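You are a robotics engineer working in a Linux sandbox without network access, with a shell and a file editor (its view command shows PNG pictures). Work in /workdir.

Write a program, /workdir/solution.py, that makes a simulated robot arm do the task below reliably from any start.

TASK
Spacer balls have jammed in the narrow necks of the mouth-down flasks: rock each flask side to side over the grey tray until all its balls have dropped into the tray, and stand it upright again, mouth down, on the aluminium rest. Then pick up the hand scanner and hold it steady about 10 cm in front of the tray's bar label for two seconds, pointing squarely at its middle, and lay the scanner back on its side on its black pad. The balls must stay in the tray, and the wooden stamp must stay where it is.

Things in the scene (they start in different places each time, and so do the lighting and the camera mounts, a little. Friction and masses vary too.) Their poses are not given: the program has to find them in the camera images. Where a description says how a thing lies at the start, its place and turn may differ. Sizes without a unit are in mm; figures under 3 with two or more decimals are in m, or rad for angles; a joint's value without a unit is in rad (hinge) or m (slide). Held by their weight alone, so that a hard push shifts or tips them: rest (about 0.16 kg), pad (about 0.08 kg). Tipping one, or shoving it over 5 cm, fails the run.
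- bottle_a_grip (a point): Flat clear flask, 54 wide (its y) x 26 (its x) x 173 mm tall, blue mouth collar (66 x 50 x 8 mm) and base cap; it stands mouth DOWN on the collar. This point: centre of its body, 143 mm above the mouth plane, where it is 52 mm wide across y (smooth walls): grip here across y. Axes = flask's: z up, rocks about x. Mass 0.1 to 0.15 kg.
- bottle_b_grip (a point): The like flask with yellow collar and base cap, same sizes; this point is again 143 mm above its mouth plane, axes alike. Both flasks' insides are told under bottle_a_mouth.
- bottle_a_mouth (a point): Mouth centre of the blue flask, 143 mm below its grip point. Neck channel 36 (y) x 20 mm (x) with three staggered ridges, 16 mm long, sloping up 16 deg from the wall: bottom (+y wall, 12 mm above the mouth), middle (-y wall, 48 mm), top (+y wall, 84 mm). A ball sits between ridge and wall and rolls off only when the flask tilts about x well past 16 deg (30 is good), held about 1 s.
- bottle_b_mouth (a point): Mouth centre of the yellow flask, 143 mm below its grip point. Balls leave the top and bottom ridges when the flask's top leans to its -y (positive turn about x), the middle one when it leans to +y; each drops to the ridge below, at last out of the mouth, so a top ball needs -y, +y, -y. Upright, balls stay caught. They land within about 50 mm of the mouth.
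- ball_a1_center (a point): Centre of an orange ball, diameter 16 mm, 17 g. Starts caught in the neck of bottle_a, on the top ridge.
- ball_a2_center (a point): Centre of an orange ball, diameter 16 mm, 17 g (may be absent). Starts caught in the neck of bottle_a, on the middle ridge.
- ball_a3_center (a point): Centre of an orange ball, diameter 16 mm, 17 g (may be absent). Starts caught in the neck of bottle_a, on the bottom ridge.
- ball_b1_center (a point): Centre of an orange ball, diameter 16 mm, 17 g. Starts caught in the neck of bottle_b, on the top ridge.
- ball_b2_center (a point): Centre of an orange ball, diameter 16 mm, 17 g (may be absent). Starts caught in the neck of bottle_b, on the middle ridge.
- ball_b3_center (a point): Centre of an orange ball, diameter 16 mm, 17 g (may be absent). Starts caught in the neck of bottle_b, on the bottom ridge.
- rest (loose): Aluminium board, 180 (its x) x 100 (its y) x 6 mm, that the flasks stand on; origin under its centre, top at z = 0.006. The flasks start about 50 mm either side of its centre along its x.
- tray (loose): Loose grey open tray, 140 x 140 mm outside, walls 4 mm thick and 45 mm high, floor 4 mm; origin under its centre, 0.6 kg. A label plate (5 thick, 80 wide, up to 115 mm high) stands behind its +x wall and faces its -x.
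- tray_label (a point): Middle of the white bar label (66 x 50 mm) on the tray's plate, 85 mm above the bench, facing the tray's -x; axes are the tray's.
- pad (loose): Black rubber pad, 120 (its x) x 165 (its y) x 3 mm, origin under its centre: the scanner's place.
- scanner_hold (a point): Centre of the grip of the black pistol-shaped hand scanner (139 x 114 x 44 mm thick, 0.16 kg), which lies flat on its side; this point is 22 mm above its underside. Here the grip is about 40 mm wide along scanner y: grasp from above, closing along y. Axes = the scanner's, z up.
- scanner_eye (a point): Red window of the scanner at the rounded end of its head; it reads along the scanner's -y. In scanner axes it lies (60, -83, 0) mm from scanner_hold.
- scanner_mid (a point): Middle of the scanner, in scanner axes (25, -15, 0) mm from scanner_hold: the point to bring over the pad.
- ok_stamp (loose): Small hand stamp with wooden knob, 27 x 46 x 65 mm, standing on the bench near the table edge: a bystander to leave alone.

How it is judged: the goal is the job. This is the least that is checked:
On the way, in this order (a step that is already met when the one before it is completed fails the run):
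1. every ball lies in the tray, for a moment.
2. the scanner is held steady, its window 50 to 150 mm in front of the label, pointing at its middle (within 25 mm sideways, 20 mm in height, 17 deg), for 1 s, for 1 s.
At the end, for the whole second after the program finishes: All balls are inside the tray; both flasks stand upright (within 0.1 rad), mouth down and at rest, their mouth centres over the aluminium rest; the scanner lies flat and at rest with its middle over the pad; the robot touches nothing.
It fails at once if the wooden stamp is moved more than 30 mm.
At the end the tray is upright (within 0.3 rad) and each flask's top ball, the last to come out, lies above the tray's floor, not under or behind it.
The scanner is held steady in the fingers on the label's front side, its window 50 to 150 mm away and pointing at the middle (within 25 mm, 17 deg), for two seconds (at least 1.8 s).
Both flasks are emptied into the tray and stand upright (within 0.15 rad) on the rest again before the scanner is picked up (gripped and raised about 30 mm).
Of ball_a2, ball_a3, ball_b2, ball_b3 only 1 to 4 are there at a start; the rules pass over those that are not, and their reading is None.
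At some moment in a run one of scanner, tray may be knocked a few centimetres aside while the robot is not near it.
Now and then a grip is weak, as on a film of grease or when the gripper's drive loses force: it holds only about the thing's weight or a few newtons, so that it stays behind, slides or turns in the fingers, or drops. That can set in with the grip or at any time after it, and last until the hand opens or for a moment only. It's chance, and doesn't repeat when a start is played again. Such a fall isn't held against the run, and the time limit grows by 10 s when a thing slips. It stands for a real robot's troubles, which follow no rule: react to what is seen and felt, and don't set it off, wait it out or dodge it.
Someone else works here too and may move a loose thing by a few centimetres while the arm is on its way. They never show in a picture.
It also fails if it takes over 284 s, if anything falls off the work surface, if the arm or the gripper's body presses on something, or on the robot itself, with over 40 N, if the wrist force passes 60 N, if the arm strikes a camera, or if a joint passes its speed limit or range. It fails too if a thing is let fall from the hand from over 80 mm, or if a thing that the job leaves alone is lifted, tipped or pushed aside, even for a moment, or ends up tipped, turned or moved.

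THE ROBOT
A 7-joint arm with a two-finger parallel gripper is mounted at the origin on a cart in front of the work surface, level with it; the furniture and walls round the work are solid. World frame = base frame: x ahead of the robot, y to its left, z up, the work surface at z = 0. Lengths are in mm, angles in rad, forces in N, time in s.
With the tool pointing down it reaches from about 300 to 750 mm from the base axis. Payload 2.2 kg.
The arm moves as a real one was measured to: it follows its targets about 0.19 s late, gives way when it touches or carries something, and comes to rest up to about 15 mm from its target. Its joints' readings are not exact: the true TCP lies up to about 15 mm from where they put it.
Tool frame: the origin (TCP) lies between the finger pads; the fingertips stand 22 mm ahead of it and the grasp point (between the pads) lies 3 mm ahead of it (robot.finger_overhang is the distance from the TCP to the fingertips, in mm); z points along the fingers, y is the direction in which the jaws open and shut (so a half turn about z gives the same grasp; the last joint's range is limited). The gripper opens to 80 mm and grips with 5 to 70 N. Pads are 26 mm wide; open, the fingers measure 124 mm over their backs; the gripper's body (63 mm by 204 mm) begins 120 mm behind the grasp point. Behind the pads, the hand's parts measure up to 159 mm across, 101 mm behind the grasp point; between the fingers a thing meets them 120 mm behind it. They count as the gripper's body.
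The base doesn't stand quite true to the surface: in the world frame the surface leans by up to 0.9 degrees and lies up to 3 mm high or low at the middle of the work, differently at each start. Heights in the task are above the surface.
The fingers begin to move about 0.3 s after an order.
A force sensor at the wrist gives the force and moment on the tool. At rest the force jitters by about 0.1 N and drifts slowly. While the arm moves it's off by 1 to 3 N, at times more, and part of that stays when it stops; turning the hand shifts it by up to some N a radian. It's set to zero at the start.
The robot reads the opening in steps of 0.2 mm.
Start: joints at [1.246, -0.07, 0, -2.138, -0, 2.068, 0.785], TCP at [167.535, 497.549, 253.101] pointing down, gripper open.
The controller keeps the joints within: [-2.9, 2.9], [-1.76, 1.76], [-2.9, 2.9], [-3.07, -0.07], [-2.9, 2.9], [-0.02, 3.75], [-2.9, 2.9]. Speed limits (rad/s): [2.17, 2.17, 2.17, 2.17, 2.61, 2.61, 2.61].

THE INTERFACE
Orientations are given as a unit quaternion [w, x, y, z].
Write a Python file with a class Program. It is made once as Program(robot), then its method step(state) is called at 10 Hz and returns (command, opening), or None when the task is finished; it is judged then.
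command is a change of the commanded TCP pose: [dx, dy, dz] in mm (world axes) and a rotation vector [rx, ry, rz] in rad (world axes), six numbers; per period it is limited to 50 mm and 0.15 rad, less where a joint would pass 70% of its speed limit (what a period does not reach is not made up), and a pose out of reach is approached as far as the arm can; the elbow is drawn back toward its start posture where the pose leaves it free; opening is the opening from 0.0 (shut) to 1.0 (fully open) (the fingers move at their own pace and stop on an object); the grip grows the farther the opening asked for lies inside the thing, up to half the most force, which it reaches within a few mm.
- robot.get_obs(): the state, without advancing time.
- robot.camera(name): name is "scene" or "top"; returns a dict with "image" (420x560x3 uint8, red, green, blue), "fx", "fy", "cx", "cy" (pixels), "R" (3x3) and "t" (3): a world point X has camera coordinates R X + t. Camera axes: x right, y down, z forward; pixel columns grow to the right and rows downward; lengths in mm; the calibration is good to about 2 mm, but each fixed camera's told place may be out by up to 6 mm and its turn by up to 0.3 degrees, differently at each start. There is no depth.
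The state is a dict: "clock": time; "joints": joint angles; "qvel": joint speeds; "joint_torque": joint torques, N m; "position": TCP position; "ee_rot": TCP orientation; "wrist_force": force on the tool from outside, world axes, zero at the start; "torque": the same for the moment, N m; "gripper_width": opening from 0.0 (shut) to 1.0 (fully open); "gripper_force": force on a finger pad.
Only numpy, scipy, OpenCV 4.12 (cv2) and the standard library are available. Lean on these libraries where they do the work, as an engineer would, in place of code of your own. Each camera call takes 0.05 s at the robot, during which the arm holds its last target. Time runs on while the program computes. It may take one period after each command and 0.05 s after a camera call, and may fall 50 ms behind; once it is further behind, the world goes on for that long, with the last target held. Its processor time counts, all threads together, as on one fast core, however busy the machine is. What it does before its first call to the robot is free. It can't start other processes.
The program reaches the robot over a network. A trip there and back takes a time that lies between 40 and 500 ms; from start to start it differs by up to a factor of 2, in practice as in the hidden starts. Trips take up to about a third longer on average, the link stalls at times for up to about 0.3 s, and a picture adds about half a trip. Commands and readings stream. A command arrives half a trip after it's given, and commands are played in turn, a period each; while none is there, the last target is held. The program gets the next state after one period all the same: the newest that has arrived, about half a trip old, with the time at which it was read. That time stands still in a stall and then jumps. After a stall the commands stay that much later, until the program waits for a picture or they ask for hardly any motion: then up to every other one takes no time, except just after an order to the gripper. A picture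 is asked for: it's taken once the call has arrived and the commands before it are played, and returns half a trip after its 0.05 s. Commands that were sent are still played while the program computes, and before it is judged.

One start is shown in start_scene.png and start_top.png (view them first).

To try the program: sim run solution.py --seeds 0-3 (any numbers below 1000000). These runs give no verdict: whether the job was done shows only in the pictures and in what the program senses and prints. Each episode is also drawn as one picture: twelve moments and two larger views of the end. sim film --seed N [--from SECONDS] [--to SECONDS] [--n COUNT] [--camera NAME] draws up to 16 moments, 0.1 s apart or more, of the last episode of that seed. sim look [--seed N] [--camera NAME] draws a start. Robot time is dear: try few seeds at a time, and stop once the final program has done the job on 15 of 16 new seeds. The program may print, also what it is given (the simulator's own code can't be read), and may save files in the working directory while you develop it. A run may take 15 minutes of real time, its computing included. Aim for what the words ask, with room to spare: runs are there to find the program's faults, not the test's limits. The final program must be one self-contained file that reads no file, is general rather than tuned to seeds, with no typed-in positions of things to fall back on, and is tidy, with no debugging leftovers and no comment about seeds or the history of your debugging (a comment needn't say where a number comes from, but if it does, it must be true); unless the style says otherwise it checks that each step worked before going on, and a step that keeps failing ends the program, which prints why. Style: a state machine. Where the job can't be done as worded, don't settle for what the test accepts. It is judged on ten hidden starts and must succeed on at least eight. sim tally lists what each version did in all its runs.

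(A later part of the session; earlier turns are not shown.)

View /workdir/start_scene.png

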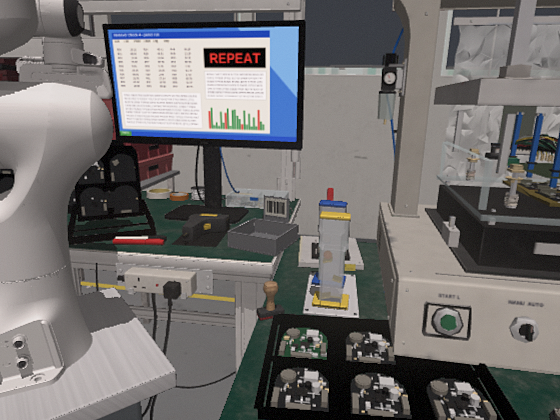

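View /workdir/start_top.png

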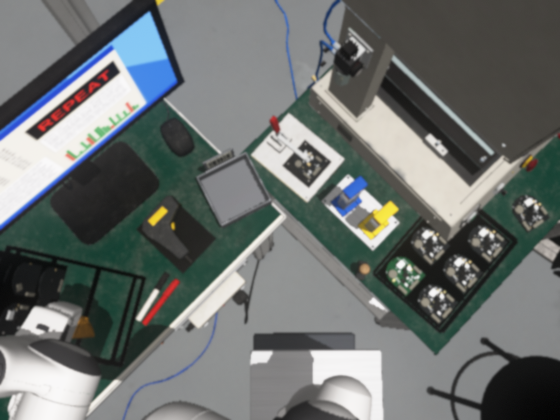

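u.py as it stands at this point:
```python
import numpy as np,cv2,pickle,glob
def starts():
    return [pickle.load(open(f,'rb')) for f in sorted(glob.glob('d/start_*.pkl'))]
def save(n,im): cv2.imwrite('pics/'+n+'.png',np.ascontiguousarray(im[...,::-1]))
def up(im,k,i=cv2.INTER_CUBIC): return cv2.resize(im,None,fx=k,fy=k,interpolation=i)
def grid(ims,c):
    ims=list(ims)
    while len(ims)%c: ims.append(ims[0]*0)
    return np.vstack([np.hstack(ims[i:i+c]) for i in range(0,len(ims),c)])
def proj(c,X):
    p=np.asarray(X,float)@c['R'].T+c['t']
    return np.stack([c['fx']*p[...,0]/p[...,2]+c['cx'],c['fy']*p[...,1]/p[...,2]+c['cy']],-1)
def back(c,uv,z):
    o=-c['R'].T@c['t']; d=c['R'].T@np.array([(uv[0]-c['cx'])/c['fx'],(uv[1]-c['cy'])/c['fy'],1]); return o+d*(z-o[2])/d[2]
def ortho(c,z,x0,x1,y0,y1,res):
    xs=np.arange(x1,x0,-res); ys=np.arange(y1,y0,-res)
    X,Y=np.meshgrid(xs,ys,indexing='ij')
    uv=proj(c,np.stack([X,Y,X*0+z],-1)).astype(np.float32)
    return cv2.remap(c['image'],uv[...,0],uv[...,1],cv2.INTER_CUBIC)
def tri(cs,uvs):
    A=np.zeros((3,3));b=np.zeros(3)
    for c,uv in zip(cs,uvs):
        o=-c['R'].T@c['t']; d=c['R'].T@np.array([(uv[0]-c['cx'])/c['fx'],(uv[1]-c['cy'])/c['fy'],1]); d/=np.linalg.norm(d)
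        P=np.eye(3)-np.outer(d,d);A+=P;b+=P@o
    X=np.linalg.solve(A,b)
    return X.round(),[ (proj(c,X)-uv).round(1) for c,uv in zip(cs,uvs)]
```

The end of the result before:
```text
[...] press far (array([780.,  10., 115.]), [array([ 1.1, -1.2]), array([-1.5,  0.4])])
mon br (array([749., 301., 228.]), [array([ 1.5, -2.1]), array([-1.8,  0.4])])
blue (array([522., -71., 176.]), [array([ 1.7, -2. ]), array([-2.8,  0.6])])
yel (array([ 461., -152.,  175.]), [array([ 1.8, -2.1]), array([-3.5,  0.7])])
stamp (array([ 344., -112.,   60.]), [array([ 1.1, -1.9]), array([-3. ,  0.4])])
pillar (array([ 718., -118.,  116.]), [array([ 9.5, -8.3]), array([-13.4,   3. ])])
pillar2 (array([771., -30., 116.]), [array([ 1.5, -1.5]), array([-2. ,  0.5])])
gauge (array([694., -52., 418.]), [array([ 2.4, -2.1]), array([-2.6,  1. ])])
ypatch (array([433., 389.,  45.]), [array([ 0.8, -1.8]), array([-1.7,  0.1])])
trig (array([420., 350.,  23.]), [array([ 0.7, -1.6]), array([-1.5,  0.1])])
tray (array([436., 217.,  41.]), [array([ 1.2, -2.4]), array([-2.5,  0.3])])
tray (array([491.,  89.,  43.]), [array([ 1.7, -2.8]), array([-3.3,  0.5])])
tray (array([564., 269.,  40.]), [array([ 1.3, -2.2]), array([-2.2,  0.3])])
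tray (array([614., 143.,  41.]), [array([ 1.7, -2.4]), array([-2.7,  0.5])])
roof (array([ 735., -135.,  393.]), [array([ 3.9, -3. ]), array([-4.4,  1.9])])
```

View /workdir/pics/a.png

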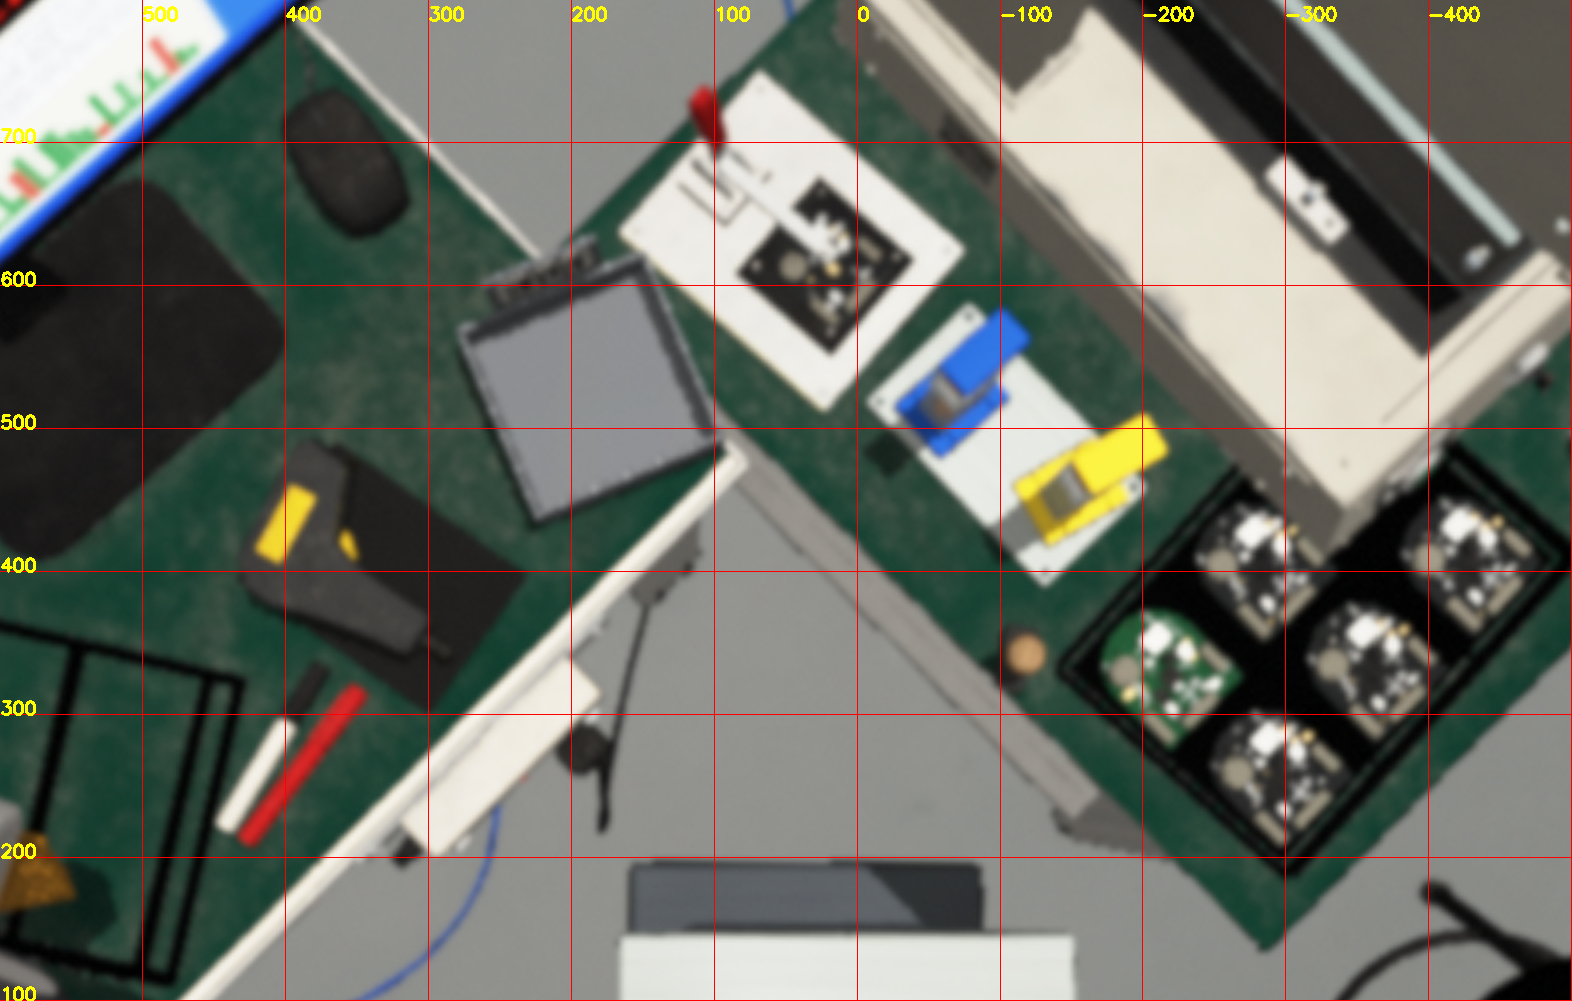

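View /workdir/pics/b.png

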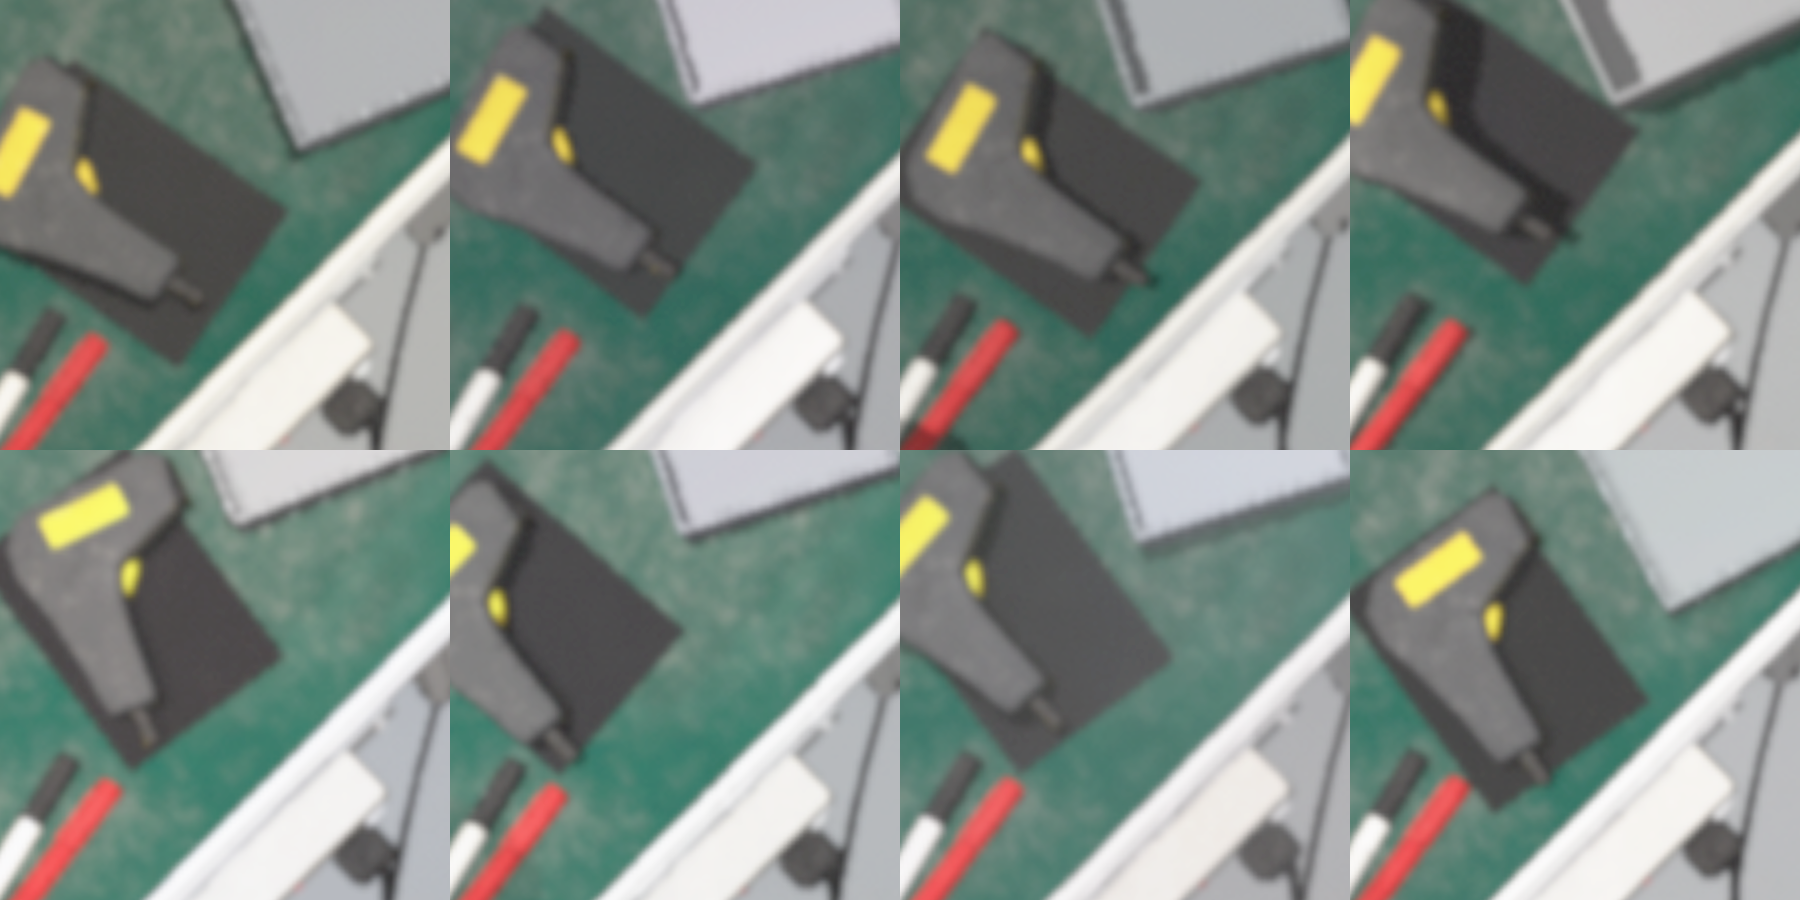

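```bash
cd /workdir; cat > probe2.py <<'E'
import numpy as np, pickle, os, time
from scipy.spatial.transform import Rotation as Rot
def down(yaw): return Rot.from_euler('z',yaw)*Rot.from_euler('x',np.pi)
class Program:
    def __init__(s, robot):
        s.r=robot; s.g=None; s.log=[]; s.pics=[]; s.o=1.
    def step(s, st):
        s.st=st
        if s.g is None:
            s.p=st['position'].copy(); s.R=Rot.from_quat(st['ee_rot'],scalar_first=True); s.g=s.run()
        c=next(s.g,None)
        s.log.append((st,s.p.copy(),s.R.as_quat(scalar_first=True),s.o))
        if c is None:
            pickle.dump((s.log,s.pics),open('d/p2_%d.pkl'%(time.time()*1000),'wb')); return None
        return c,s.o
    def wait(s,t):
        for i in range(int(t*10)): yield np.zeros(6)
    def move(s,p,R,v=200,w=.7):
        d=np.array(p)-s.p; r=(R*s.R.inv()).as_rotvec()
        n=int(max(4,15*np.linalg.norm(d)/v,15*np.linalg.norm(r)/w))
        u=np.linspace(0,1,n+1); u=np.diff(3*u*u-2*u**3)
        for k in u:
            s.p=s.p+d*k; s.R=Rot.from_rotvec(r*k)*s.R
            yield np.r_[d*k,r*k]
    def snap(s):
        yield from s.wait(1.5)
        a=s.r.camera('top');b=s.r.camera('scene')
        yield np.zeros(6)
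        st=s.st
        print(round(st['clock'],1),s.p.round(),(st['position']-s.p).round(1),np.degrees((Rot.from_quat(st['ee_rot'],scalar_first=True)*s.R.inv()).as_rotvec()).round(1),st['wrist_force'].round(1),st['joints'].round(2))
        s.pics.append(dict(top=a,scene=b,st=st))
    def run(s):
        yield from s.snap()
        yield from s.move([250,400,300],s.R)
        yield from s.move([380,320,110],down(2.4)); yield from s.snap()
        yield from s.move([380,320,260],down(1.2))
        yield from s.move([500,170,260],down(.15)); yield from s.snap()
        yield from s.move([490,-110,250],down(.73)); yield from s.snap()
        s.o=0.;yield from s.wait(1);yield from s.snap()
        s.o=1.
        yield from s.move([350,50,250],down(.73))
        yield from s.move([350,50,140],down(.73)); yield from s.snap()
        yield from s.move([350,50,140],down(-.6)); yield from s.snap()
        yield from s.move([300,50,300],down(0)); yield from s.snap()
E
time sim run probe2.py --seeds 0-1; python3 -c "
from u import *
L,P=pickle.load(open(sorted(glob.glob('d/p2*'))[0],'rb'))
save('a',grid([p['top']['image'] for p in P],3))
o=[]
for p in P[1:]:
  for k,h in (('top',60),('scene',60)):
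    c=p[k];uv=proj(c,p['st']['position']); x,y=(uv-h).astype(int)
    im=up(np.pad(c['image'],((100,100),(100,100),(0,0)))[y+100:y+100+2*h,x+100:x+100+2*h],4); cv2.circle(im,(4*h,4*h),3,(255,0,0),-1);o.append(im)
save('b',grid(o,4))
"
```

View /workdir/pics/a.png

View /workdir/pics/b.png

```text
seed 0: ran (36.41 s)
  peaks (forces smoothed over 0.04 s; joint_speed as a share of its limit): {'wrist_N': 1.05, 'joint_speed': 0.35}
  printed:
    2.1 [167. 497. 253.] [ 0.  0. -0.] [ 0. -0.  0.] [ 0.1  0.1 -0. ] [ 1.25 -0.07  0.   -2.14 -0.    2.07  0.79]
    7.6 [380. 320. 110.] [-3.8 -3.9  0.5] [-0.9  0.5 -0.5] [-1.3 -0.  -0.6] [ 0.84  0.05 -0.14 -2.39  0.    2.43 -0.9 ]
    14.4 [500. 170. 260.] [-1.8  1.1 -3.2] [ 0.6 -0.6  0.5] [ 0.6 -0.3  0.2] [ 0.41 -0.08 -0.08 -2.14 -0.    2.08  0.96]
    18.6 [ 490. -110.  250.] [-4.2  1.4  0.3] [-0.3  0.6 -0.6] [ 0.3 -0.4  0. ] [-0.04 -0.14 -0.17 -2.22 -0.04  2.07 -0.13]
    21.8 [ 490. -110.  250.] [-4.5 -0.1  0.4] [-0.7  0.7 -0.5] [ 0.6  0.2 -0.2] [-0.14 -0.14 -0.08 -2.22 -0.03  2.07 -0.14]
    26.4 [350.  50. 140.] [-3.8  0.4 -0.6] [0.2 1.  0.3] [ 0.4 -0.1  0.5] [ 0.06 -0.43  0.09 -2.82  0.06  2.37  0.15]
    31.5 [350.  50. 140.] [-4.2  0.8 -1.9] [0.2 1.1 0.3] [ 0.8 -1.5  0.2] [-0.01 -0.43  0.16 -2.82  0.11  2.37  1.44]
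    35.0 [300.  50. 300.] [ 1.7  3.  -4.2] [ 0.1 -0.6 -0.9] [ 1.1 -1.  -0.2] [ 0.16 -0.83  0.01 -2.67  0.01  1.85  0.97]
seed 1: ran (36.24 s)
  peaks (forces smoothed over 0.04 s; joint_speed as a share of its limit): {'wrist_N': 1.07, 'joint_speed': 0.35}; upsets: ['tray knocked at 31.6 s']
  printed:
    2.0 [167. 497. 253.] [-0. -0. -0.] [-0.  0. -0.] [0.  0.2 0.2] [ 1.25 -0.07  0.   -2.14  0.    2.07  0.79]
    7.6 [380. 320. 110.] [-3.8 -3.9  0.5] [-0.9  0.5 -0.5] [0.4 1.2 0. ] [ 0.84  0.05 -0.14 -2.39  0.    2.43 -0.9 ]
    14.5 [500. 170. 260.] [-1.8  1.  -3.2] [ 0.6 -0.6  0.5] [-0.8  0.5 -0.1] [ 0.41 -0.08 -0.08 -2.14 -0.    2.08  0.96]
    18.8 [ 490. -110.  250.] [-4.2  1.4  0.4] [-0.3  0.6 -0.6] [-0.4 -0.1 -0. ] [-0.04 -0.14 -0.17 -2.22 -0.04  2.07 -0.13]
    21.9 [ 490. -110.  250.] [-4.6 -0.1  0.3] [-0.7  0.7 -0.5] [-0.4 -0.5 -0.1] [-0.14 -0.14 -0.08 -2.22 -0.03  2.07 -0.14]
    26.4 [350.  50. 140.] [-3.8  0.4 -0.6] [0.2 1.  0.3] [-0.1 -0.1 -0.2] [ 0.06 -0.43  0.09 -2.82  0.06  2.37  0.15]
    31.4 [350.  50. 140.] [-4.2  0.8 -1.9] [0.2 1.1 0.3] [-0.9  0.6  0. ] [-0.01 -0.43  0.16 -2.82  0.11  2.37  1.44]
    34.8 [300.  50. 300.] [ 1.7  3.  -4.2] [ 0.1 -0.6 -0.9] [-1.   0.  -0.1] [ 0.16 -0.83  0.01 -2.67  0.01  1.85  0.97]
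seed 0 drawn, picture: /workdir/pics/film_10_0.png
seed 1 drawn, picture: /workdir/pics/film_10_1.png
2 run

real	1m31.293s
user	0m0.034s
sys	0m0.015s
```

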